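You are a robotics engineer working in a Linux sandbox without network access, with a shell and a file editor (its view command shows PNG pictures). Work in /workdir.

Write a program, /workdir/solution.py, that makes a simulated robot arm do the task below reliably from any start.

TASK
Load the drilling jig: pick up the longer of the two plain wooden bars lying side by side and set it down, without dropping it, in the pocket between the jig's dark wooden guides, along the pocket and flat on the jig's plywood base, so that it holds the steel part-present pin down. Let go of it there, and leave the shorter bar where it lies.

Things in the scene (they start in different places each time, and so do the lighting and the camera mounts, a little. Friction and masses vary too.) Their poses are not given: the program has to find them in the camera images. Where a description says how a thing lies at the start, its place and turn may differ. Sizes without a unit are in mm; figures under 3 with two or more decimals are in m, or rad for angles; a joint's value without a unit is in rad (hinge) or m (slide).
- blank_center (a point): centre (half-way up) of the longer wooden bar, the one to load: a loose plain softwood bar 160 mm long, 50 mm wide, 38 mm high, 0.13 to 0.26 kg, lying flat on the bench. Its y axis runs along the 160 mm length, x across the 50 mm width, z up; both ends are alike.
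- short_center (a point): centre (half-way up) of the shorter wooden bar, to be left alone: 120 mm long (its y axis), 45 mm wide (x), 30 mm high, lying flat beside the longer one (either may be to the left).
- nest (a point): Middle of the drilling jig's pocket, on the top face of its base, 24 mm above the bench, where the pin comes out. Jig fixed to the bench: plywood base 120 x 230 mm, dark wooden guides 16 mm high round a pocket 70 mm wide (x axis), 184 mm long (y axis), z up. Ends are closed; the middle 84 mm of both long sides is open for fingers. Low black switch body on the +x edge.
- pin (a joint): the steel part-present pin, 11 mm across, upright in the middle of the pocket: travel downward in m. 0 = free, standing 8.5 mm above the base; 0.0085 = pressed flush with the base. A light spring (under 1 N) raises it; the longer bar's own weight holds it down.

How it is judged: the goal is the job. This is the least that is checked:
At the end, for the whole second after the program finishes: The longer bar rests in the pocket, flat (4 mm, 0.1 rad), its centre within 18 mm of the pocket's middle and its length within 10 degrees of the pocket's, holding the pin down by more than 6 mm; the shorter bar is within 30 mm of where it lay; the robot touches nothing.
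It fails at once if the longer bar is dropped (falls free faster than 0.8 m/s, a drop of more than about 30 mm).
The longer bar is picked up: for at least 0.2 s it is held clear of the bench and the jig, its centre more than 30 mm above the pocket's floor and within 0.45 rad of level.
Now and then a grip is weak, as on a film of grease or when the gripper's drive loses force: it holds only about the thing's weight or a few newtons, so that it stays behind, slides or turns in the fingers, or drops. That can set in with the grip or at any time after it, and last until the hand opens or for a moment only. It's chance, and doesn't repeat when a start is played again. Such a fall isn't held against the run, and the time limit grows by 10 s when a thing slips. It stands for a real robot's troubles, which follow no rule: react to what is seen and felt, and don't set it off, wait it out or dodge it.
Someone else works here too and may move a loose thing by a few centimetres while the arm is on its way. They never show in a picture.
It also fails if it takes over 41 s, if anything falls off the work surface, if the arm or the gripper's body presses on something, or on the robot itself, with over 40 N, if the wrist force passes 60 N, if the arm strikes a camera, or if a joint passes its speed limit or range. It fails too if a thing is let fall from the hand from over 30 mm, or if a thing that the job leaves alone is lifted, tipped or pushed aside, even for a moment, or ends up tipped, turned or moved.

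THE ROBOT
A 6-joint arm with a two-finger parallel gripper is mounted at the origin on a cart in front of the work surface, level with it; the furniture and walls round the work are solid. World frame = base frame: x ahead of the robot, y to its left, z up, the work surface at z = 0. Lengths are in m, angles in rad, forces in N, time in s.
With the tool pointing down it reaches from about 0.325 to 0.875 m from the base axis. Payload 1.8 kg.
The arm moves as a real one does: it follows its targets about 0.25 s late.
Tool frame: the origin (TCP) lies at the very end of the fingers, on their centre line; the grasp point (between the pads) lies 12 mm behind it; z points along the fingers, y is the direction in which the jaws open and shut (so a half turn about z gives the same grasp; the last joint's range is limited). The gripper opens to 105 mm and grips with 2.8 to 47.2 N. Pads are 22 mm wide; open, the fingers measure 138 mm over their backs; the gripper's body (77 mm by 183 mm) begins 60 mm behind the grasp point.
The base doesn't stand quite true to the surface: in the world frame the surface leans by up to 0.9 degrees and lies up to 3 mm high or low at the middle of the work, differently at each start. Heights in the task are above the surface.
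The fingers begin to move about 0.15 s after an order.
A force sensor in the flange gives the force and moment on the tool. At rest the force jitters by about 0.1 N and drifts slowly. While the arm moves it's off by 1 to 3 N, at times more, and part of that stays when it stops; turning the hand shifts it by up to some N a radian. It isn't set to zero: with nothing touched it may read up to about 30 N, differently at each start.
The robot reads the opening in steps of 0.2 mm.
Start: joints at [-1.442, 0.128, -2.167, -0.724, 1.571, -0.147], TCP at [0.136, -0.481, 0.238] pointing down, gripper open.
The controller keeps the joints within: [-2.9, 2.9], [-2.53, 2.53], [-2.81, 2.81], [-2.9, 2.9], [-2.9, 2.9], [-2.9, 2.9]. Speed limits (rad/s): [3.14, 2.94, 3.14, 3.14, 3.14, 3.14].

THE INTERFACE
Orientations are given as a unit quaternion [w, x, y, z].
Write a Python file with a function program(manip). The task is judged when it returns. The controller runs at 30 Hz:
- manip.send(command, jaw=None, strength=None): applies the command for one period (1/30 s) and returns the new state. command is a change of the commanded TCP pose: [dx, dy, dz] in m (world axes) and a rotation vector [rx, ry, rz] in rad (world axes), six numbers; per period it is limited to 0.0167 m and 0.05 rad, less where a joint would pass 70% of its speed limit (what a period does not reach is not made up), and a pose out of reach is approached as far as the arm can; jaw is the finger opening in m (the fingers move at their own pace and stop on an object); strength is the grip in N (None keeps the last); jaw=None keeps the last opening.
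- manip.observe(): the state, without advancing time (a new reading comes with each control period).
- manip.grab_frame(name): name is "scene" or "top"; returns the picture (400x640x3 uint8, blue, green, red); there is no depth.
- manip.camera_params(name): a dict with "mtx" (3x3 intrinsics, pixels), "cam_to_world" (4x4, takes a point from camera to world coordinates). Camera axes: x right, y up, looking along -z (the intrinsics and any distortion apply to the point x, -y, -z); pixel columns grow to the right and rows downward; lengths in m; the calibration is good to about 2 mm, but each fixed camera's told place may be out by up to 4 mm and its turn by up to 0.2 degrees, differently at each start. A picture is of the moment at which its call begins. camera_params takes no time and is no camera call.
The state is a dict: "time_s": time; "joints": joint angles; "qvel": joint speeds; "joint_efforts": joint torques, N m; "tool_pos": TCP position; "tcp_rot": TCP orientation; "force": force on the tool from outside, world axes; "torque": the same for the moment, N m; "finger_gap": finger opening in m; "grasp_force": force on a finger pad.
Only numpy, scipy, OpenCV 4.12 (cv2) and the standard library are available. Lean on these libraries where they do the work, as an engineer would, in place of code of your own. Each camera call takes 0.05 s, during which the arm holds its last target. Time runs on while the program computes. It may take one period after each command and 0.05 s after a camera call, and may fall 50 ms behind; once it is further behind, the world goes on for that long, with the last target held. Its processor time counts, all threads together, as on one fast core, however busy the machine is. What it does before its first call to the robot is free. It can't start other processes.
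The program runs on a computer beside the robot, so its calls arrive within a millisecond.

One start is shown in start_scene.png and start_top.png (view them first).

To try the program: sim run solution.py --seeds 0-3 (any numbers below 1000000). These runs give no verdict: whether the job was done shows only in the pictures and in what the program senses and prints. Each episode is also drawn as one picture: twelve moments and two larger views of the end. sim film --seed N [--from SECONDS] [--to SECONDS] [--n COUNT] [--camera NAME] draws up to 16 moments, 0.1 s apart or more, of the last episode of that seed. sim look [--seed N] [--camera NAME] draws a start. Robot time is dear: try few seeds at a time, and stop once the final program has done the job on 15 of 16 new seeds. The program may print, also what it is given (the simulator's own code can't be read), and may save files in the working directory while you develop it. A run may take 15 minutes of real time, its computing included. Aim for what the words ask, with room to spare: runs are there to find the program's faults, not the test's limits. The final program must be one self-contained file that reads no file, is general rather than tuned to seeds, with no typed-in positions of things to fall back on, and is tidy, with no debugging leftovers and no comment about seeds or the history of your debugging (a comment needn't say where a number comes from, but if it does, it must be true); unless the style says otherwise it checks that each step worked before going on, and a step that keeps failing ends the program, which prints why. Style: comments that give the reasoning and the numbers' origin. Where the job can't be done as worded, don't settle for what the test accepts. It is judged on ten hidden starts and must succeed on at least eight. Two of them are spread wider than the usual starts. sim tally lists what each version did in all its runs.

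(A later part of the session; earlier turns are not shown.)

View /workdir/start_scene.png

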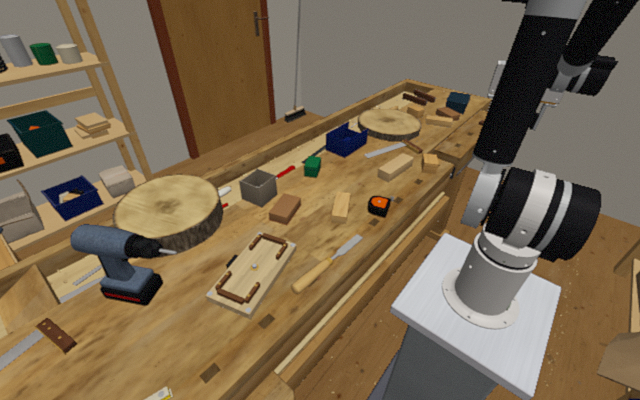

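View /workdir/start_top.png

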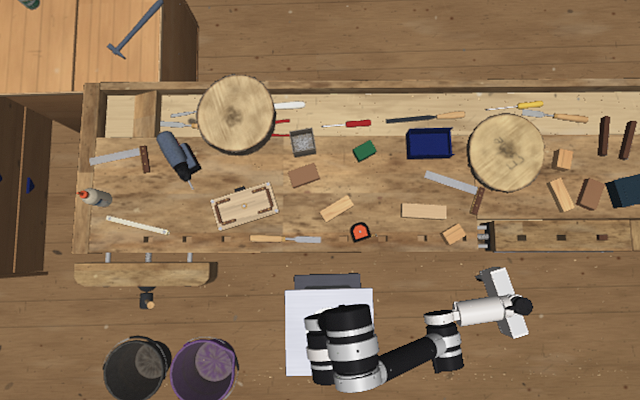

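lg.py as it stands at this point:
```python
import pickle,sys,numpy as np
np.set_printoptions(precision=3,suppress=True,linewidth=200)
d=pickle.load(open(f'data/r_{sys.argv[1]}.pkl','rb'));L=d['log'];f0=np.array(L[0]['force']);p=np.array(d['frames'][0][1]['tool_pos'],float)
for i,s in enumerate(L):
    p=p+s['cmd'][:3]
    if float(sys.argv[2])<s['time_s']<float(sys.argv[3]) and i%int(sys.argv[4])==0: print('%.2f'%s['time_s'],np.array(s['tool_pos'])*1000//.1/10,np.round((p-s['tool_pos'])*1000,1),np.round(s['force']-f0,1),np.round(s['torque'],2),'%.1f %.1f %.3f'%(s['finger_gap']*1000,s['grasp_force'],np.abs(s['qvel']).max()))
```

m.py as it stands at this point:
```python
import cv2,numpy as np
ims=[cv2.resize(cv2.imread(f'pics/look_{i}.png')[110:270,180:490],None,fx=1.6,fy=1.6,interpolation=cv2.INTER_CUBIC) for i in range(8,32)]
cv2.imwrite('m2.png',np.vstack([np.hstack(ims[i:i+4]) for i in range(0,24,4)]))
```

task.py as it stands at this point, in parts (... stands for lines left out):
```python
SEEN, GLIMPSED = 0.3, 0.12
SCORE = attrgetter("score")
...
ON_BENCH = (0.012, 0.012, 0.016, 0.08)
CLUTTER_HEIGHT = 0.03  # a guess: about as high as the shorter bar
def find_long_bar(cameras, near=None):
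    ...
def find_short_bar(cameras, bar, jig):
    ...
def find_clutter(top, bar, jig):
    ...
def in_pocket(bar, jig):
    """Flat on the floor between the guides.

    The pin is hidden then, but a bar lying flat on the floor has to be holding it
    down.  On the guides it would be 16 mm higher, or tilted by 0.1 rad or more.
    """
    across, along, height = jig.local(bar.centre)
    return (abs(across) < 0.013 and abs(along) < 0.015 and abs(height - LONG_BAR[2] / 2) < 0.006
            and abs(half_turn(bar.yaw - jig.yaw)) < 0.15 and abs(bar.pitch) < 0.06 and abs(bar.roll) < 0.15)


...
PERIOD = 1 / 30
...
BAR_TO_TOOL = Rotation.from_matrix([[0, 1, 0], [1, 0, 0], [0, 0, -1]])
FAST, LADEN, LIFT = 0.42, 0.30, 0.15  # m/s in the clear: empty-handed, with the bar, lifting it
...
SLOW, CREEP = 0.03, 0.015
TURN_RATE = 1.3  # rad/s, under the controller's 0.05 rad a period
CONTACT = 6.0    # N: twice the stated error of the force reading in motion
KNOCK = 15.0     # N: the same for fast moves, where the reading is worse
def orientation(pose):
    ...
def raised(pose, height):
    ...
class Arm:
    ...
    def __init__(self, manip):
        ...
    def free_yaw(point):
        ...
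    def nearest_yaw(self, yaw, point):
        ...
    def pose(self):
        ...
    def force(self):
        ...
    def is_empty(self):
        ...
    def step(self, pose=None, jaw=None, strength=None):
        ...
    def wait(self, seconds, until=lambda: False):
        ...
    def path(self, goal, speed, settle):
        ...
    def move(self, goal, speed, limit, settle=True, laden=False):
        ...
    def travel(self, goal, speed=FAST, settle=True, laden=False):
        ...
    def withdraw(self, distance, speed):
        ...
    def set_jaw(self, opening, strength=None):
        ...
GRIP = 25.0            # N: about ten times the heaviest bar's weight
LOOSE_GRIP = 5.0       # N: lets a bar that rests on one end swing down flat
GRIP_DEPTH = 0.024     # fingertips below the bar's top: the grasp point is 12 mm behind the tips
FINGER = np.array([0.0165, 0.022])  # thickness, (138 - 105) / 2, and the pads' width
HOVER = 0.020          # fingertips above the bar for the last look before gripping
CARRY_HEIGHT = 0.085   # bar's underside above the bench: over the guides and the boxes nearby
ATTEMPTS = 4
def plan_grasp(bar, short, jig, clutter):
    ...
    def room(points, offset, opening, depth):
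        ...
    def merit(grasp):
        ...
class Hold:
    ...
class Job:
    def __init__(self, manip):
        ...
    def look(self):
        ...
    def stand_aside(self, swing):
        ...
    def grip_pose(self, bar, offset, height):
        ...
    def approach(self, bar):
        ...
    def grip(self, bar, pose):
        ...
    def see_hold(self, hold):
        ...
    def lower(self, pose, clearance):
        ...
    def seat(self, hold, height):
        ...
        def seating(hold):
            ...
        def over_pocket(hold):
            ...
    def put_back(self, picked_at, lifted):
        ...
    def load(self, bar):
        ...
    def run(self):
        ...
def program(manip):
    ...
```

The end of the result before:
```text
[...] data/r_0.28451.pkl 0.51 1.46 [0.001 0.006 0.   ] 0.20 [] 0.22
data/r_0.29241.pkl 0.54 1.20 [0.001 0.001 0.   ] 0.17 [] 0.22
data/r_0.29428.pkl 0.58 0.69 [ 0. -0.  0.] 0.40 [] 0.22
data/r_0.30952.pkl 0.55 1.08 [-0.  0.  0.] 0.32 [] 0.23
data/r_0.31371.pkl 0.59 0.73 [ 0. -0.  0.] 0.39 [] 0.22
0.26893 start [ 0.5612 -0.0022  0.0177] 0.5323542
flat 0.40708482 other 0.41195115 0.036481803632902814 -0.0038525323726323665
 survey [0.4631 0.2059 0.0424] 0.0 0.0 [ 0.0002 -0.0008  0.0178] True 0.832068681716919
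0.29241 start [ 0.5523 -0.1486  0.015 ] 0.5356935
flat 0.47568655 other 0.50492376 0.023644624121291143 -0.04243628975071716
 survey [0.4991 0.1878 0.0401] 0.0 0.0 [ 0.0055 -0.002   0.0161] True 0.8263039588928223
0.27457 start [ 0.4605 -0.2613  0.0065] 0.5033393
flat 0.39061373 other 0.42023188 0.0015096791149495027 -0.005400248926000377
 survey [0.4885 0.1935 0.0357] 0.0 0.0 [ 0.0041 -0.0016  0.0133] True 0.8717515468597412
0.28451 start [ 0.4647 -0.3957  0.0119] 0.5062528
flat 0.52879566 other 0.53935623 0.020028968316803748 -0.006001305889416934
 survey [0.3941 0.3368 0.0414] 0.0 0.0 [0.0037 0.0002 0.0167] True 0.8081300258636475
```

```bash
cd /workdir; python3 - <<'E'
t=open('task.py').read()
a="abs(height - LONG_BAR[2] / 2) < 0.006";assert a in t
t=t.replace(a,"height < LONG_BAR[2] / 2 + 0.006")
open('task.py','w').write(t)
E
cat vision.py task.py wrap.txt > dev.py; sim run dev.py --seeds 3,8-16 | grep -v drawn | cut -c1-220
```

```text
seed 3: ran (19.91 s, 2.21 s of it while the program computed)
  peaks (forces smoothed over 0.04 s; joint_speed as a share of its limit): {'wrist_N': 10.78, 'joint_speed': 0.65}; upsets: ['blank was moved 25 mm at 2.3 s']
  printed:
    0.0 bar [ 0.4101 -0.1908  0.0143] -1.2453513978526856 0.0 0.0 0.6014674 [-0.1317 -0.2546 -0.0091] -1.3222343352044896
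    hover 0.31672844 [-0.0234 -0.0044  0.    ] -0.0019379196149560407 0 0.084 0.024
    The longer bar has been moved; following it.
    short 0.5637486 [-0.     -0.0001  0.    ]
    hover 0.328927 [-0.0001  0.      0.    ] -0.007295454581096594 0 0.068 0.024
    short 0.5616639 [-0.  0.  0.]
    held 0.38266212 [-0.0025  0.001  -0.0008] 0.3887295 [-0.0025  0.0009 -0.001 ] -0.010812890407217923
    held 0.34421945 [-0.0009  0.004  -0.0008] 0.34507138 [-0.0012  0.0041 -0.0012] -0.0006542994194843887
    touch [-0.0002 -0.0007 -0.0006 -0.0001  0.0027  0.002 ]
    flat 0.48441863 other 0.4872941 -0.014560780452596263 -0.0421604254181288
    18.05 bar [0.5214 0.0732 0.0412] 0.07831616874745465 0.0 0.0 0.48441863 [-0.0005  0.0002  0.0178] 0.0014332313956506582
    The longer bar lies in the pocket.
    r_0.27065
seed 8: ran (19.12 s, 2.18 s of it while the program computed)
  peaks (forces smoothed over 0.04 s; joint_speed as a share of its limit): {'wrist_N': 18.72, 'joint_speed': 0.35}; upsets: ['blank was moved 16 mm at 2.7 s']
  printed:
    0.0 bar [0.4474 0.0101 0.0192] 0.5027792908124802 0.0 0.0 0.6067419 [-0.0988 -0.201  -0.0053] 0.21850140730788747
    hover 0.44042706 [0.0142 0.0073 0.    ] -0.0005833272116675392 0 0.084 0.024
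    The longer bar has been moved; following it.
    hover 0.4134585 [0. 0. 0.] 0.0 0 0.084 0.024
    held 0.35484558 [ 0.0005  0.0001 -0.0015] 0.35579866 [ 0.0007 -0.0003 -0.0007] 0.007866290576227675
    held 0.30038688 [ 0.0004 -0.001  -0.0003] 0.30153084 [ 0.0004 -0.0009 -0.0003] 0.007324116378793824
    touch [ 0.0004 -0.0007  0.0002 -0.0003  0.0024  0.0035]
    flat 0.5023812 other 0.50257874 0.005757420768443835 -0.008779434835345335
    16.925 bar [0.4857 0.2301 0.0442] 0.27989333880923123 0.0 0.0 0.5023812 [-0.0003 -0.0006  0.0197] -0.004384544695361425
    The longer bar lies in the pocket.
    r_0.27704
seed 9: ran (28.51 s, 2.74 s of it while the program computed)
  peaks (forces smoothed over 0.04 s; joint_speed as a share of its limit): {'wrist_N': 19.4, 'joint_speed': 0.3}; upsets: ['blank was moved 22 mm at 2.2 s']
  printed:
    0.0 bar [ 0.5188 -0.0621  0.0164] 0.33435040389126053 0.0 0.0 0.5159948 [-0.081  -0.2503 -0.0053] 0.0627575723289231
    hover 0.26644558 [-0.0219 -0.0035  0.    ] -0.00271378366315822 0 0.084 0.024
    The longer bar has been moved; following it.
    short 0.5428014 [0.0001 0.0004 0.    ]
    hover 0.33865884 [ 0.0011 -0.0001  0.    ] 0.018720411447178897 0 0.084 0.024
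    short 0.5381478 [ 0.     -0.0001  0.    ]
    At 8.1 s: the bar slipped out of the fingers.
    flat 0.5197143 other 0.51986665 -0.002398901944472273 0.009155836995580416
    11.1417 bar [ 0.5093 -0.07    0.0179] 0.3247347981730244 0.0 0.0 0.5197143 [-0.0922 -0.2554 -0.0039] 0.05314196661068693
    hover 0.31716225 [ 0.0014 -0.0003  0.    ] 0.024961315187649546 0 0.084 0.024
    short 0.5434002 [-0.     -0.0004  0.    ]
    held 0.277027 [-0.0012 -0.0003 -0.0022] 0.29021415 [-0.0021 -0.0003 -0.0061] -0.052939169760067
    held 0.33549017 [-0.0007 -0.0008  0.0006] 0.3346681 [-0.0007 -0.001   0.0006] 0.0038256011563236863
    touch [-0.0002  0.0001  0.0011  0.0012  0.0022  0.0031]
    flat 0.52209616 other 0.523111 -0.0018875473211292548 -0.014997471295604328
    26.575 bar [0.5305 0.201  0.0411] 0.27838276919173466 0.0 0.0 0.52209616 [0.0009 0.     0.0193] 0.006789937629397169
    The longer bar lies in the pocket.
    r_0.28010
seed 10: ran (18.01 s, 2.14 s of it while the program computed)
  peaks (forces smoothed over 0.04 s; joint_speed as a share of its limit): {'wrist_N': 8.19, 'joint_speed': 0.65}
  printed:
    0.0 bar [ 0.3874 -0.195   0.0177] -0.7630260057456123 0.0 0.0 0.54194915 [ 0.0421 -0.3037 -0.0072] -0.40665580719491556
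    hover 0.37112033 [0.0008 0.0002 0.    ] 0.010815116283949378 0 0.068 0.024
    short 0.5343644 [-0.0005 -0.0002  0.    ]
    held 0.35488003 [-0.0015  0.0002 -0.0016] 0.35760325 [-0.0012  0.     -0.0018] -0.007524110408696368
    held 0.2423926 [-0.     -0.0002 -0.0002] 0.24217305 [-0.     -0.0001 -0.0005] 0.001853642556466837
    touch [-0.0008 -0.0006 -0.0009 -0.0001  0.0022 -0.0003]
    flat 0.39958146 other 0.40902558 0.012728943453316034 -0.03726213702067531
    16.0583 bar [0.4549 0.1033 0.0423] -0.36458075507724547 0.0 0.0 0.39958146 [ 0.0014 -0.0006  0.0174] -0.008210556526548896
    The longer bar lies in the pocket.
    r_0.29857
seed 11: ran (18.61 s, 1.88 s of it while the program computed)
  peaks (forces smoothed over 0.04 s; joint_speed as a share of its limit): {'wrist_N': 16.36, 'joint_speed': 0.47}
  printed:
    0.0 bar [ 0.4661 -0.1489  0.018 ] -0.38935780755046223 0.0 0.0 0.4857017 [ 0.2615 -0.3798 -0.0053] 0.08081204846166457
    hover 0.3198568 [-0.0002  0.0006  0.    ] -0.0002574331509984651 0 0.084 0.024
    short 0.29090437 [-0.0005  0.0009  0.    ]
    held 0.31392023 [ 0.0055 -0.0011 -0.0007] 0.3143183 [ 0.0056 -0.001  -0.0006] 0.009575082704652838
    held 0.22143319 [0.0041 0.0005 0.0005] 0.22511902 [-0.0019  0.0009 -0.0064] -0.007151127258049213
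    touch [ 0.0012  0.0002 -0.0013  0.0001 -0.0026  0.0022]
    flat 0.40912557 other 0.42009446 0.004011523102982349 -0.05044919727545765
    16.6667 bar [0.4051 0.3078 0.0419] -0.4654073664400688 0.0 0.0 0.40912557 [ 0.0002 -0.0002  0.0186] 0.0047624895720579374
    The longer bar lies in the pocket.
    r_0.26272
seed 12: ran (18.48 s, 1.82 s of it while the program computed)
  peaks (forces smoothed over 0.04 s; joint_speed as a share of its limit): {'wrist_N': 19.6, 'joint_speed': 0.43}
  printed:
    0.0 bar [ 0.5288 -0.2548  0.0234] -0.31098425320104606 0.0 0.0 0.57728094 [ 0.2127 -0.4779 -0.0008] 0.011599772834408384
    hover 0.3617875 [0.0002 0.0002 0.    ] 0.005828689291531131 0 0.084 0.024
    short 0.50360554 [-0.0001 -0.0001  0.    ]
    held 0.3565447 [ 0.0022 -0.0009 -0.0026] 0.35558587 [ 0.0021 -0.001  -0.0029] -0.002247918087855076
    held 0.27936783 [-0.0008 -0.0003 -0.0039] 0.2960362 [-0.0007 -0.     -0.0041] 0.02064164954342781
    touch [ 0.0002 -0.0004 -0.0028  0.0003 -0.0004  0.0022]
    flat 0.44834378 other 0.488112 -0.019791657107119054 -0.09686151867058196
    16.3917 bar [0.4785 0.266  0.0405] -0.3214550601365739 0.0 0.0 0.44834378 [-0.0001  0.      0.0162] 0.0011289658988806739
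    The longer bar lies in the pocket.
    r_0.26031
seed 13: ran (19.15 s, 1.72 s of it while the program computed)
  peaks (forces smoothed over 0.04 s; joint_speed as a share of its limit): {'wrist_N': 18.95, 'joint_speed': 0.45}; upsets: ['blank was moved 32 mm at 1.7 s']
  printed:
    0.0 bar [ 0.4237 -0.291   0.0147] -0.24938039099315748 0.0 0.0 0.5525509 [-0.0039 -0.4573 -0.0087] -0.011335973750441264
    hover 0.32751763 [-0.0124 -0.0297  0.    ] -0.012840326561151277 0 0.084 0.024
    The longer bar has been moved; following it.
    hover 0.288095 [0.0011 0.0008 0.    ] 0.010862163085180676 0 0.084 0.024
    held 0.2883843 [-0.0029 -0.0007  0.0009] 0.29059905 [-0.003  -0.0005  0.0002] -0.004860548427173508
    held 0.33166 [-0.0041 -0.003   0.0012] 0.3316707 [-0.0041 -0.003   0.0014] 0.003265631392104407
    touch [-0.0002 -0.0007 -0.0006  0.0002  0.001   0.002 ]
    flat 0.4455552 other 0.4487937 0.018773318153924162 -0.009396604122087584
    17.075 bar [0.5364 0.1508 0.0407] -0.2281409121061316 0.0 0.0 0.4455552 [ 0.0014 -0.0014  0.0173] 0.009903505136584778
    The longer bar lies in the pocket.
    r_0.30828
seed 14: ran (17.69 s, 1.52 s of it while the program computed)
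  peaks (forces smoothed over 0.04 s; joint_speed as a share of its limit): {'wrist_N': 12.21, 'joint_speed': 0.59}
  printed:
    0.0 bar [ 0.4719 -0.0162  0.0201] 1.3126134525076425 0.0 0.0 0.532854 [-0.0865 -0.2007 -0.0043] 0.9521140649508579
    hover 0.2074445 [ 0.     -0.0013  0.    ] -0.005001371556106138 0 0.084 0.024
    held 0.22265327 [-0.0032 -0.0008 -0.0015] 0.22508214 [-0.0025  0.0005 -0.0022] 0.015974625318321313
    held 0.30660063 [ 0.0002 -0.0013 -0.0008] 0.3060971 [ 0.0004 -0.0011 -0.0009] 0.004781476979112729
    touch [ 0.0001 -0.0007 -0.0002 -0.0002  0.0027  0.0025]
    flat 0.5006111 other 0.500297 0.0037800066071627027 -0.013211454146370708
    15.75 bar [0.482  0.2014 0.0436] 0.35685019703037063 0.0 0.0 0.5006111 [-0.0003 -0.0007  0.0192] -0.0036491905264142144
    The longer bar lies in the pocket.
    r_0.25904
seed 15: ran (17.95 s, 1.58 s of it while the program computed)
  peaks (forces smoothed over 0.04 s; joint_speed as a share of its limit): {'wrist_N': 16.17, 'joint_speed': 0.69}
  printed:
    0.0 bar [ 0.4846 -0.1792  0.0122] -1.1683560807992757 0.0 0.0 0.63278735 [ 0.1673 -0.3174 -0.0112] -0.7070394133834159
    hover 0.39254087 [-0.0002 -0.0006  0.    ] -0.005203396971162455 0 0.084 0.024
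    short 0.5291997 [-0.      0.0002  0.    ]
    held 0.34889844 [ 0.0015  0.0003 -0.002 ] 0.34826487 [ 0.0013  0.0002 -0.002 ] -0.0009644125246032862
    held 0.24748518 [-0.0003 -0.     -0.0022] 0.24428874 [ 0.0003 -0.0004 -0.0018] -0.003412193825899912
    touch [-0.0001 -0.0007 -0.0032 -0.      0.0002  0.0025]
    flat 0.45319223 other 0.4636497 0.009064094770503295 -0.07109606099337407
    15.8667 bar [0.4766 0.1796 0.0403] -0.46522267337240697 0.0 0.0 0.45319223 [0.0004 0.0003 0.0169] -0.0039060059565472205
    The longer bar lies in the pocket.
    r_0.26829
seed 16: ran (19.28 s, 1.82 s of it while the program computed)
  peaks (forces smoothed over 0.04 s; joint_speed as a share of its limit): {'wrist_N': 22.68, 'joint_speed': 0.41}; upsets: ['blank was moved 20 mm at 1.8 s']
  printed:
    0.0 bar [ 0.4411 -0.2179  0.0163] 0.8436067565049642 0.0 0.0 0.57278454 [ 0.1152 -0.4746 -0.0064] 1.000183465019843
    hover 0.29511803 [ 0.0112 -0.0178  0.    ] 0.0059685528589122905 0 0.084 0.024
    The longer bar has been moved; following it.
    short 0.5250906 [ 0.0001 -0.      0.    ]
    hover 0.28455222 [0.0006 0.0005 0.    ] -0.0026541210046169272 0 0.084 0.024
    short 0.52336305 [0.     0.0002 0.    ]
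    held 0.21079409 [-0.0007 -0.0028  0.0008] 0.20935619 [-0.0008 -0.0027  0.0003] -0.0011071138270911992
    held 0.25346583 [ 0.0026 -0.0014  0.0053] 0.2536947 [ 0.0027 -0.0014  0.0056] 0.002289549164932401
    touch [-0.0004 -0.0009  0.002   0.      0.0011  0.0025]
    flat 0.4107073 other 0.4378708 0.014203321561591837 -0.03872647630708779
    17.4167 bar [0.4011 0.2674 0.0433] -0.16189703440815345 0.0 0.0 0.4107073 [ 0.0001 -0.0015  0.0205] -0.005320325893275024
    The longer bar lies in the pocket.
    r_0.27116
10 run
```

```bash
cd /workdir; python3 lg.py 0.28010 6.6 9 2; ls pics | grep film; python3 - <<'E'
import cv2,glob,numpy as np,os
fs=sorted(glob.glob('pics/film_*'),key=os.path.getmtime)[-10:]
ims=[cv2.imread(f)[830:1030,720:960] for f in fs]
cv2.imwrite('m.png',cv2.resize(np.vstack([np.hstack(ims[:5]),np.hstack(ims[5:])]),None,fx=1.6,fy=1.6,interpolation=cv2.INTER_CUBIC))
E
```

View /workdir/m.png

```text
6.61 [498.9 -73.   20.6] [ 0.3  0.4 -7.8] [0.4 0.  0.2] [-0.04  0.03  0.03] 84.1 0.0 0.099
6.67 [499.  -73.1  18.7] [ 0.2  0.5 -7.2] [ 0.4 -0.1  0.3] [-0.06  0.    0.04] 84.1 0.0 0.100
6.74 [499.1 -73.1  16.8] [ 0.1  0.5 -5.4] [ 0.1 -0.2  0.3] [-0.03  0.01  0.03] 84.1 0.0 0.096
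6.81 [499.  -73.1  15. ] [ 0.2  0.5 -3.6] [-0.  -0.5  0.7] [-0.04  0.02  0.04] 84.1 0.0 0.078
6.88 [498.9 -73.   13.7] [ 0.3  0.5 -2.3] [ 0.2 -0.1  0.3] [-0.05  0.01  0.03] 84.1 0.0 0.051
6.94 [499.  -73.1  12.9] [ 0.2  0.5 -1.6] [ 0.2 -0.9  0.4] [-0.04  0.02  0.04] 84.1 0.0 0.029
7.01 [499.1 -73.1  12.7] [ 0.1  0.5 -1.3] [-0.1 -0.3  0.3] [-0.04 -0.    0.04] 84.1 0.0 0.018
7.08 [499.3 -73.1  12.7] [-0.1  0.6 -1.3] [ 0.1 -0.3  0.4] [-0.03 -0.    0.06] 84.1 0.0 0.009
7.14 [499.3 -73.2  12.7] [-0.2  0.6 -1.3] [ 0.  -0.2  0.6] [-0.05  0.03  0.04] 84.1 0.0 0.006
7.21 [499.4 -73.2  12.7] [-0.2  0.6 -1.3] [ 0.3 -0.4  0.4] [-0.04 -0.    0.04] 79.9 0.0 0.004
7.28 [499.4 -73.2  12.6] [-0.2  0.6 -1.2] [ 0.4 -0.1  0.4] [-0.05  0.    0.04] 69.3 0.0 0.004
7.34 [499.4 -73.2  12.5] [-0.2  0.6 -1.1] [ 0.1 -0.4  0.4] [-0.04  0.02  0.03] 57.1 0.0 0.002
7.41 [499.3 -73.2  12.4] [-0.1  0.6 -1. ] [0.1 0.  2.2] [-0.01 -0.02  0.04] 49.9 24.9 0.005
7.47 [499.3 -73.2  12.4] [-0.1  0.6 -1. ] [-0.7  0.1  2.2] [-0.03  0.2   0.01] 49.9 25.0 0.003
7.54 [499.3 -73.2  12.4] [-0.1  0.6 -1. ] [-0.5 -0.2  2.2] [-0.04  0.21  0.02] 49.9 25.0 0.001
7.61 [499.3 -73.2  12.4] [-0.1  0.6 -0.1] [ 0.4 -0.4  0.9] [-0.12  0.03  0.05] 49.9 16.6 0.001
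7.67 [499.3 -73.2  12.4] [-0.1  0.6  4.7] [ 0.3 -0.3  0.6] [-0.09  0.05  0.05] 49.9 13.5 0.002
7.74 [499.3 -73.2  12.4] [-0.1  0.6 13.2] [ 0.2 -0.5  0.3] [-0.08  0.05  0.03] 49.9 13.4 0.001
7.81 [499.4 -73.2  12.8] [-0.2  0.6 22.3] [-0.1 -0.3 -1.5] [-0.05  0.03  0.04] 49.9 13.4 0.103
7.88 [499.1 -73.1  15.2] [ 0.1  0.5 29.3] [ 0.3  0.2 -2.7] [-0.05  0.01  0.03] 49.9 13.4 0.288
7.94 [500.1 -73.4  21.9] [-0.9  0.8 32.2] [-0.4  0.4 -2.4] [-0.08  0.11  0.04] 49.9 13.4 0.387
8.01 [502.2 -74.   31.3] [-3.   1.5 32.2] [ 0.2 -0.3 -1.5] [-0.03  0.07  0.04] 49.9 13.4 0.440
8.07 [503.8 -74.5  41.1] [-4.6  1.9 31.9] [1.5 0.7 0.3] [ 0.02 -0.04  0.02] 36.0 0.0 0.461
8.14 [504.4 -74.7  50.7] [-5.2  2.1 27.1] [ 0.1  0.1 -0.2] [-0.07 -0.    0.04] 12.0 0.0 0.463
8.21 [504.7 -74.8  60. ] [-5.5  2.2 17.8] [ 0.8 -0.5 -0.4] [-0.06  0.04  0.01] 2.9 0.0 0.439
8.28 [505.3 -75.   68.6] [-6.1  2.4  9.2] [ 0.6 -0.6 -0.1] [-0.06  0.03  0.02] 1.8 0.0 0.339
8.34 [505.3 -75.   74.3] [-6.1  2.4  3.4] [ 0.7 -0.4  0.8] [-0.07 -0.01  0.04] 10.0 0.0 0.219
8.41 [503.7 -74.5  76.6] [-4.5  1.9  1.1] [ 0.1 -0.1 -0.5] [-0.05  0.02  0.03] 21.7 0.0 0.152
8.47 [502.  -74.   77.2] [-2.8  1.4  0.5] [ 0.3 -0.2  0.3] [-0.06  0.04  0.03] 34.2 0.0 0.096
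8.54 [500.8 -73.6  77.2] [-1.7  1.   0.6] [ 0.  -0.7  0.1] [-0.04  0.02  0.05] 46.8 0.0 0.058
8.61 [500.1 -73.4  77.2] [-0.9  0.8  0.6] [ 0.4  0.1 -0.3] [-0.06  0.03  0.03] 59.1 0.0 0.033
8.68 [499.7 -73.3  77.4] [-0.5  0.7  0.4] [ 0.6  0.1 -0.3] [-0.05  0.02  0.03] 64.2 0.0 0.020
8.74 [499.5 -73.2  77.6] [-0.3  0.6  0.1] [ 0.5  0.3 -0.1] [-0.05  0.02  0.03] 65.5 0.0 0.018
8.81 [499.4 -73.2  78. ] [-0.2  0.6 -0.2] [0.8 0.1 0.2] [-0.04  0.02  0.02] 65.9 0.0 0.015
8.88 [499.4 -73.2  78.2] [-0.2  0.6 -0.4] [ 0.9  0.1 -0.2] [-0.05  0.03  0.05] 66.1 0.0 0.010
8.94 [499.4 -73.2  78.4] [-0.2  0.6 -0.5] [ 0.8  0.1 -0.3] [-0.05  0.01  0.02] 66.1 0.0 0.007
film_15_2.png
film_15_3.png
film_15_4.png
film_15_5.png
film_15_6.png
film_15_7.png
film_25_10.png
film_25_11.png
film_25_12.png
film_25_13.png
film_25_14.png
film_25_15.png
film_25_16.png
film_25_3.png
film_25_8.png
film_25_9.png
film_9_0.png
film_9_1.png
film_9_2.png
```

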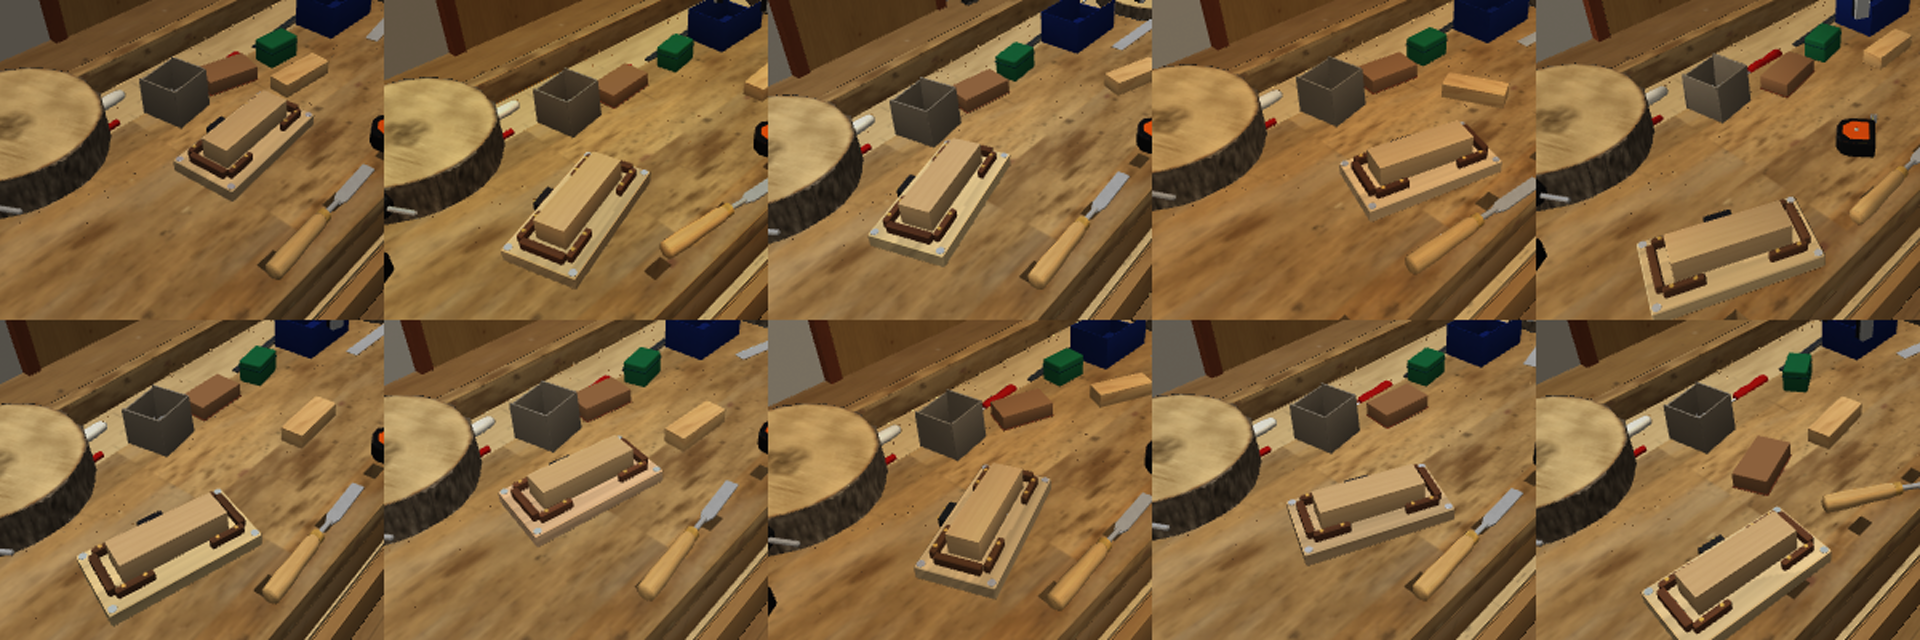

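```bash
cd /workdir; cat > inj.txt <<'E'

MODE="@"
_seat,_lower,_approach,_see=Job.seat,Job.lower,Job.approach,Job.see_hold
N={'seat':0,'lower':0,'app':0,'see':0}
ASKEW={'side':(.019,0,0),'end':(0,.03,0),'cross':(.01,.01,.5),'edge':(-.03,.02,.15)}
def seat(s,hold,h):
    N['seat']+=1
    if MODE in ASKEW and N['seat']==1:
        x,y,a=ASKEW[MODE];j=s.jig;yaw=s.arm.nearest_yaw(j.yaw+a,j.centre)
        p=np.array([*(j.centre+turn(j.yaw)@[x,y,.019]-turn(yaw)@hold.centre),yaw,0,0])
        s.arm.travel(np.array([*p[:2],h,*p[3:]]),LADEN,laden=True);_lower(s,p,.026);s.arm.set_jaw(.1)
    else:_seat(s,hold,h)
def lower(s,p,c):
    N['lower']+=1
    if MODE=='guide' and N['lower']==1: p=p+[.017,0,0,0,0,0]
    return _lower(s,p,c)
def app(s,bar):
    N['app']+=1;b,p=_approach(s,bar)
    if MODE in('pitch','putback') and N['app']==1:
        p=p+[0,0,0.003,0,.35,0];s.arm.travel(raised(p,.045))
    return b,p
def see(s,hold):
    N['see']+=1;r=_see(s,hold)
    return hold if MODE=='pitch' and N['see']==1 else r
Job.seat,Job.lower,Job.approach,Job.see_hold=seat,lower,app,see
_pb=Job.put_back
def pb(s,p,l):
    if MODE=='putback': p=p*[1,1,1,1,0,1];l=l*[1,1,1,1,0,1]
    _pb(s,p,l)
Job.put_back=pb
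E
i=20; for m in side end cross edge guide pitch putback; do (cat vision.py task.py; sed "s/@\"/$m\"/" inj.txt; cat wrap.txt) > inj_$m.py; echo == $m; sim run inj_$m.py --seeds $i | cut -c1-200; i=$((i+1)); done
```

```text
== side
seed 20: ran (32.4 s, 3.7 s of it while the program computed)
  peaks (forces smoothed over 0.04 s; joint_speed as a share of its limit): {'wrist_N': 50.31, 'joint_speed': 0.58}; upsets: ['blank was moved 26 mm at 1.3 s']
  printed:
    0.0 bar [ 0.3913 -0.1987  0.0197] -0.6003164082151389 0.0 0.0 0.4646172 [-0.0414 -0.4387 -0.004 ] -0.6233008821863422
    hover 0.3326795 [-0.0285  0.0009  0.    ] -0.03708340560605172 -0.01 0.076 0.024
    The longer bar has been moved; following it.
    hover 0.27881724 [0.0008 0.0008 0.    ] 0.024345716817556595 0 0.084 0.024
    At 6.1 s: the fingers met something on the way down to the bar.
    flat 0.4197333 other 0.4298157 0.025342504621201356 -0.025650180920165452
    8.4417 bar [ 0.3708 -0.1826  0.0194] -0.5985255842176423 0.0 0.0 0.4197333 [-0.0615 -0.4222 -0.0043] -0.6215100581888456
    hover 0.29916048 [-0.0007 -0.0007  0.    ] -0.02220641691787484 0 0.084 0.024
    At 13.5 s: the fingers met something on the way down to the bar.
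    flat 0.41137943 other 0.4216676 0.001656421718495782 -0.0297873745131044
    15.8417 bar [ 0.3705 -0.1823  0.02  ] -0.6158505200388544 0.0 0.0 0.41137943 [-0.0619 -0.4218 -0.0037] -0.6388349940100577
    hover 0.28971267 [-0.0001 -0.0005  0.    ] -0.004985415441234764 0 0.084 0.024
    At 20.9 s: the fingers met something on the way down to the bar.
    flat 0.41505334 other 0.41730058 0.007542403552436863 -0.04482644384801109
    23.25 bar [ 0.3732 -0.1845  0.0196] -0.5889137784223605 0.0 0.0 0.41505334 [-0.0591 -0.4241 -0.0041] -0.6118982523935638
    hover 0.3049827 [-0.0011 -0.0006  0.    ] -0.016365124635237538 0 0.084 0.024
    At 28.1 s: the fingers met something on the way down to the bar.
    flat 0.41832834 other 0.42737228 0.018219544714244862 -0.04785293592449123
    30.4333 bar [ 0.3737 -0.1846  0.0197] -0.6303027959397066 0.0 0.0 0.41832834 [-0.0587 -0.4242 -0.004 ] -0.6532872699109099
    Stopped: 4 tries failed, last because the fingers met something on the way down to the bar.
    r_0.28565
seed 20 drawn, picture: /workdir/pics/film_26_20.png
1 run
== end
seed 21: ran (31.5 s, 3.17 s of it while the program computed)
  peaks (forces smoothed over 0.04 s; joint_speed as a share of its limit): {'wrist_N': 15.23, 'joint_speed': 0.51}
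  printed:
    0.0 bar [ 0.4818 -0.0577  0.0194] -0.5318422451164926 0.0 0.0 0.5697716 [ 0.0961 -0.2401 -0.0056] -0.12439927074927737
    hover 0.37564194 [-0.0003 -0.0002  0.    ] -0.0010823254891606515 0 0.084 0.024
    short 0.40781373 [ 0. -0.  0.]
    held 0.3820642 [-0.0032 -0.0003 -0.0004] 0.38523138 [-0.0031 -0.0003 -0.0003] 0.008630805037261444
    touch [ 0.0002 -0.0005  0.0107  0.      0.0012  0.0004]
    flat 0.36495018 other 0.5106226 0.08292223197154915 -0.041141223287489266
    15.3833 bar [0.5057 0.2261 0.0498] -0.43663886474869557 0.08292223197154915 -0.041141223287489266 0.5106226 [0.0056 0.0298 0.0248] -0.029195890381480405
    hover 0.32914498 [-0.0002 -0.0005  0.    ] 0.0008574024834119287 0 0.084 0.012
    held 0.31734133 [-0.0028 -0.0002  0.0016] 0.3519433 [-0.0029 -0.0002  0.0014] -0.10850482626276202
    held 0.26395297 [-0.0044  0.0027 -0.0003] 0.26259652 [-0.0028  0.0021  0.0013] -0.029667146127963225
    touch [ 0.0011 -0.0004 -0.0015 -0.0001 -0.0005  0.0043]
    flat 0.47806096 other 0.4915088 -0.014758123358270911 -0.019895189312196915
    29.1083 bar [0.4899 0.2031 0.0414] -0.4193708108860992 0.0 0.0 0.47806096 [0.0002 0.0024 0.0165] -0.01192783651888396
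    The longer bar lies in the pocket.
    r_0.31484
seed 21 drawn, picture: /workdir/pics/film_27_21.png
1 run
== cross
seed 22: ran (33.11 s, 4.34 s of it while the program computed)
  peaks (forces smoothed over 0.04 s; joint_speed as a share of its limit): {'wrist_N': 15.64, 'joint_speed': 0.32}
  printed:
    0.0 bar [ 0.4643 -0.044   0.0166] 0.30799561385654584 0.0 0.0 0.50627667 [-0.0247 -0.2383 -0.0052] 0.1478442869083283
    hover 0.3365779 [ 0.0001 -0.0001  0.    ] -5.6749434707126234e-05 0 0.084 0.024
    short 0.49149007 [-0.0001 -0.0001  0.    ]
    held 0.30457994 [ 0.0026 -0.0003 -0.0025] 0.30498183 [ 0.0018 -0.0011 -0.0083] -0.08109155810533429
    touch [ 0.0013 -0.0001  0.0159 -0.      0.0041  0.0055]
    flat 0.5441947 other 0.54466605 0.0021174555005010398 -0.0033408099389944414
    15.7 bar [0.4572 0.2064 0.0562] 0.6574376067623088 0.0 0.0 0.5441947 [0.0083 0.0101 0.0345] 0.49728627981409135
    hover 0.32618856 [-0.0005 -0.0001  0.    ] -0.00040567177963712897 0 0.084 0.024
    held 0.3035999 [ 0.0016 -0.0004 -0.0009] 0.3176676 [0.0028 0.0002 0.0022] 0.049140684376654226
    held 0.2932592 [ 0.0031  0.0008 -0.001 ] 0.29046738 [ 0.0022 -0.0004 -0.0038] -0.04108812143937978
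    touch [ 0.0019 -0.0006 -0.0004 -0.001   0.0018  0.0059]
    flat 0.45560604 other 0.43637627 0.009131933844601928 -0.23662848804369027
    30.8667 bar [0.4528 0.1944 0.0396] 0.15146494993139628 0.0 0.0 0.45560604 [ 0.002  -0.0011  0.0178] -0.00868637701682129
    The longer bar lies in the pocket.
    r_0.30706
seed 22 drawn, picture: /workdir/pics/film_28_22.png
1 run
== edge
seed 23: ran (34.84 s, 5.34 s of it while the program computed)
  peaks (forces smoothed over 0.04 s; joint_speed as a share of its limit): {'wrist_N': 16.26, 'joint_speed': 0.4}; upsets: ['blank was moved 27 mm at 3.5 s']
  printed:
    0.0 bar [ 0.5135 -0.2768  0.022 ] -0.2134361506633673 0.0 0.0 0.4744864 [ 0.1899 -0.4723 -0.001 ] 0.172228411612259
    hover 0.3061412 [0.0183 0.0215 0.    ] -0.005792898655548384 0 0.084 0.024
    The longer bar has been moved; following it.
    short 0.42390928 [-0.      0.0001  0.    ]
    hover 0.2763915 [-0.0005 -0.0016  0.    ] 0.0025540959271298236 0 0.084 0.024
    short 0.42455363 [ 0. -0.  0.]
    held 0.2733609 [ 0.0028  0.0008 -0.0011] 0.27375743 [ 0.0029  0.0008 -0.0013] 0.0035932340574367843
    touch [ 0.0015  0.      0.0168  0.0001 -0.0019  0.005 ]
    flat 0.4132104 other 0.41398007 -0.009173054960696286 -0.019513888384252054
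    17.9417 bar [0.4983 0.2632 0.0566] -0.22230520427684525 0.0 0.0 0.4132104 [-0.0273  0.0223  0.0337] 0.1633593579987811
    hover 0.29395527 [ 0.0001 -0.0002  0.    ] -0.0038507840944295157 0 0.084 0.024
    held 0.27839765 [0.0006 0.0003 0.0024] 0.27169663 [0.0003 0.0006 0.0021] 0.0032350560057045584
    held 0.23992246 [ 0.001  -0.      0.0026] 0.24237952 [ 0.0009 -0.0002  0.0026] -0.004535691977778012
    touch [-0.     -0.0006  0.0026  0.0003  0.0006  0.0015]
    flat 0.386904 other 0.40899998 -0.027225634900119318 -0.06928450663589995
    32.4583 bar [0.5205 0.2313 0.0385] -0.3959065674661887 0.0 0.0 0.386904 [0.0053 0.001  0.0156] -0.010242005190562287
    The longer bar lies in the pocket.
    r_0.26977
seed 23 drawn, picture: /workdir/pics/film_29_23.png
1 run
== guide
seed 24: ran (23.55 s, 2.35 s of it while the program computed)
  peaks (forces smoothed over 0.04 s; joint_speed as a share of its limit): {'wrist_N': 19.1, 'joint_speed': 0.31}; upsets: ['blank was moved 35 mm at 2.1 s']
  printed:
    0.0 bar [ 0.4735 -0.2381  0.0142] 0.5674703008172798 0.0 0.0 0.56152 [ 0.0177 -0.4959 -0.0113] 0.571662283744407
    hover 0.21382804 [-0.0359  0.0059  0.    ] -0.00990842629523958 0 0.084 0.024
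    The longer bar has been moved; following it.
    hover 0.30062574 [ 0.0002 -0.0005  0.    ] -0.009018916267812704 0 0.084 0.024
    held 0.20021667 [ 0.0001 -0.0008  0.0002] 0.24933651 [ 0.001  -0.0041 -0.0064] -0.08236958807506486
    held 0.2881056 [-0.0019 -0.0012 -0.0031] 0.29762566 [-0.002  -0.0016 -0.0043] -0.020232193685210266
    touch [0.002  0.     0.0139 0.     0.0001 0.0065]
    The bar met a guide; lifting it to look again.
    held 0.29492268 [ 0.0014 -0.0001  0.0011] 0.2924528 [0.0011 0.0007 0.0008] 0.01378626825125535
    touch [-0.0001  0.0001 -0.0007  0.0014  0.0004  0.0029]
    flat 0.4712993 other 0.45354086 0.011359818830461152 -0.02942076412589167
    21.1583 bar [0.4589 0.2565 0.0425] -0.0012827785810824634 0.0 0.0 0.4712993 [ 0.0009 -0.0014  0.017 ] 0.0029092043460448025
    The longer bar lies in the pocket.
    r_0.27927
seed 24 drawn, picture: /workdir/pics/film_30_24.png
1 run
== pitch
seed 25: ran (20.94 s, 1.88 s of it while the program computed)
  peaks (forces smoothed over 0.04 s; joint_speed as a share of its limit): {'wrist_N': 14.86, 'joint_speed': 0.6}
  printed:
    0.0 bar [ 0.4912 -0.3917  0.0169] -1.1408664556485097 0.0 0.0 0.51508147 [ 0.1102 -0.4755 -0.0069] -1.0084898631508423
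    hover 0.26526165 [-0.0003  0.0001  0.    ] 0.0051005908437185 0 0.084 0.024
    held 0.10460681 [ 0.0044 -0.0001  0.0008] 0.2734719 [ 0.0005 -0.0001  0.0006] 0.010429627573390254
    held 0.1664327 [ 0.0021  0.0065 -0.0003] 0.23890582 [ 0.0029 -0.0001  0.0013] -0.3241751925273678
    held 0.21416971 [-0.0007  0.0006 -0.0011] 0.21602817 [-0.0006  0.0007 -0.0011] -0.007807791817539697
    touch [ 0.0004 -0.001  -0.0026 -0.0003  0.0037  0.0023]
    flat 0.41688243 other 0.41750127 -0.0012160212125426652 -0.009429472966546351
    18.9083 bar [0.445  0.0959 0.0406] -0.14238836137286115 0.0 0.0 0.41688243 [0.     0.0018 0.0167] -0.010011768875193727
    The longer bar lies in the pocket.
    r_0.29498
seed 25 drawn, picture: /workdir/pics/film_31_25.png
1 run
== putback
seed 26: ran (35.68 s, 3.91 s of it while the program computed)
  peaks (forces smoothed over 0.04 s; joint_speed as a share of its limit): {'wrist_N': 14.13, 'joint_speed': 0.58}
  printed:
    0.0 bar [ 0.4598 -0.0476  0.0165] 1.3730129161966638 0.0 0.0 0.49322534 [-0.0712 -0.2119 -0.0065] 1.1634180256916484
    hover 0.17067575 [ 0.0002 -0.0021  0.    ] -0.0056867572417069745 0 0.084 0.024
    held 0.1536766 [-0.0052  0.0008  0.0057] 0.23773247 [-0.0054 -0.0019 -0.0012] -0.020118213949544023
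    touch [ 0.0024 -0.0012  0.0214 -0.0001  0.0386 -0.0013]
    At 14.6 s: the bar is slipping in the fingers.
    flat 0.48296148 other 0.4939996 0.02080295598802263 0.016589071137405573
    17.7083 bar [ 0.4621 -0.0425  0.016 ] 1.3666291370273917 0.0 0.0 0.48296148 [-0.0679 -0.2074 -0.0071] 1.1570342465223762
    hover 0.18148184 [ 0.0007 -0.0013  0.    ] -0.0015097242090968965 0 0.084 0.024
    held 0.14916432 [-0.0039  0.0034 -0.0013] 0.16178955 [ 0.0046  0.0106 -0.0104] -0.01217187948423046
    held 0.2353683 [ 0.0034 -0.0035  0.0047] 0.24541491 [ 0.0009 -0.0051 -0.    ] -0.05435070719089161
    touch [ 0.0021 -0.0033  0.001  -0.0025  0.0356  0.0018]
    flat 0.4576553 other 0.4594818 0.0024283480566449495 0.021415913594242116
    33.5417 bar [0.4897 0.1709 0.0411] 0.1972967137373084 0.0 0.0 0.4576553 [ 0.0035 -0.0044  0.018 ] -0.012298176767707059
    The longer bar lies in the pocket.
    r_0.27781
seed 26 drawn, picture: /workdir/pics/film_32_26.png
1 run
```

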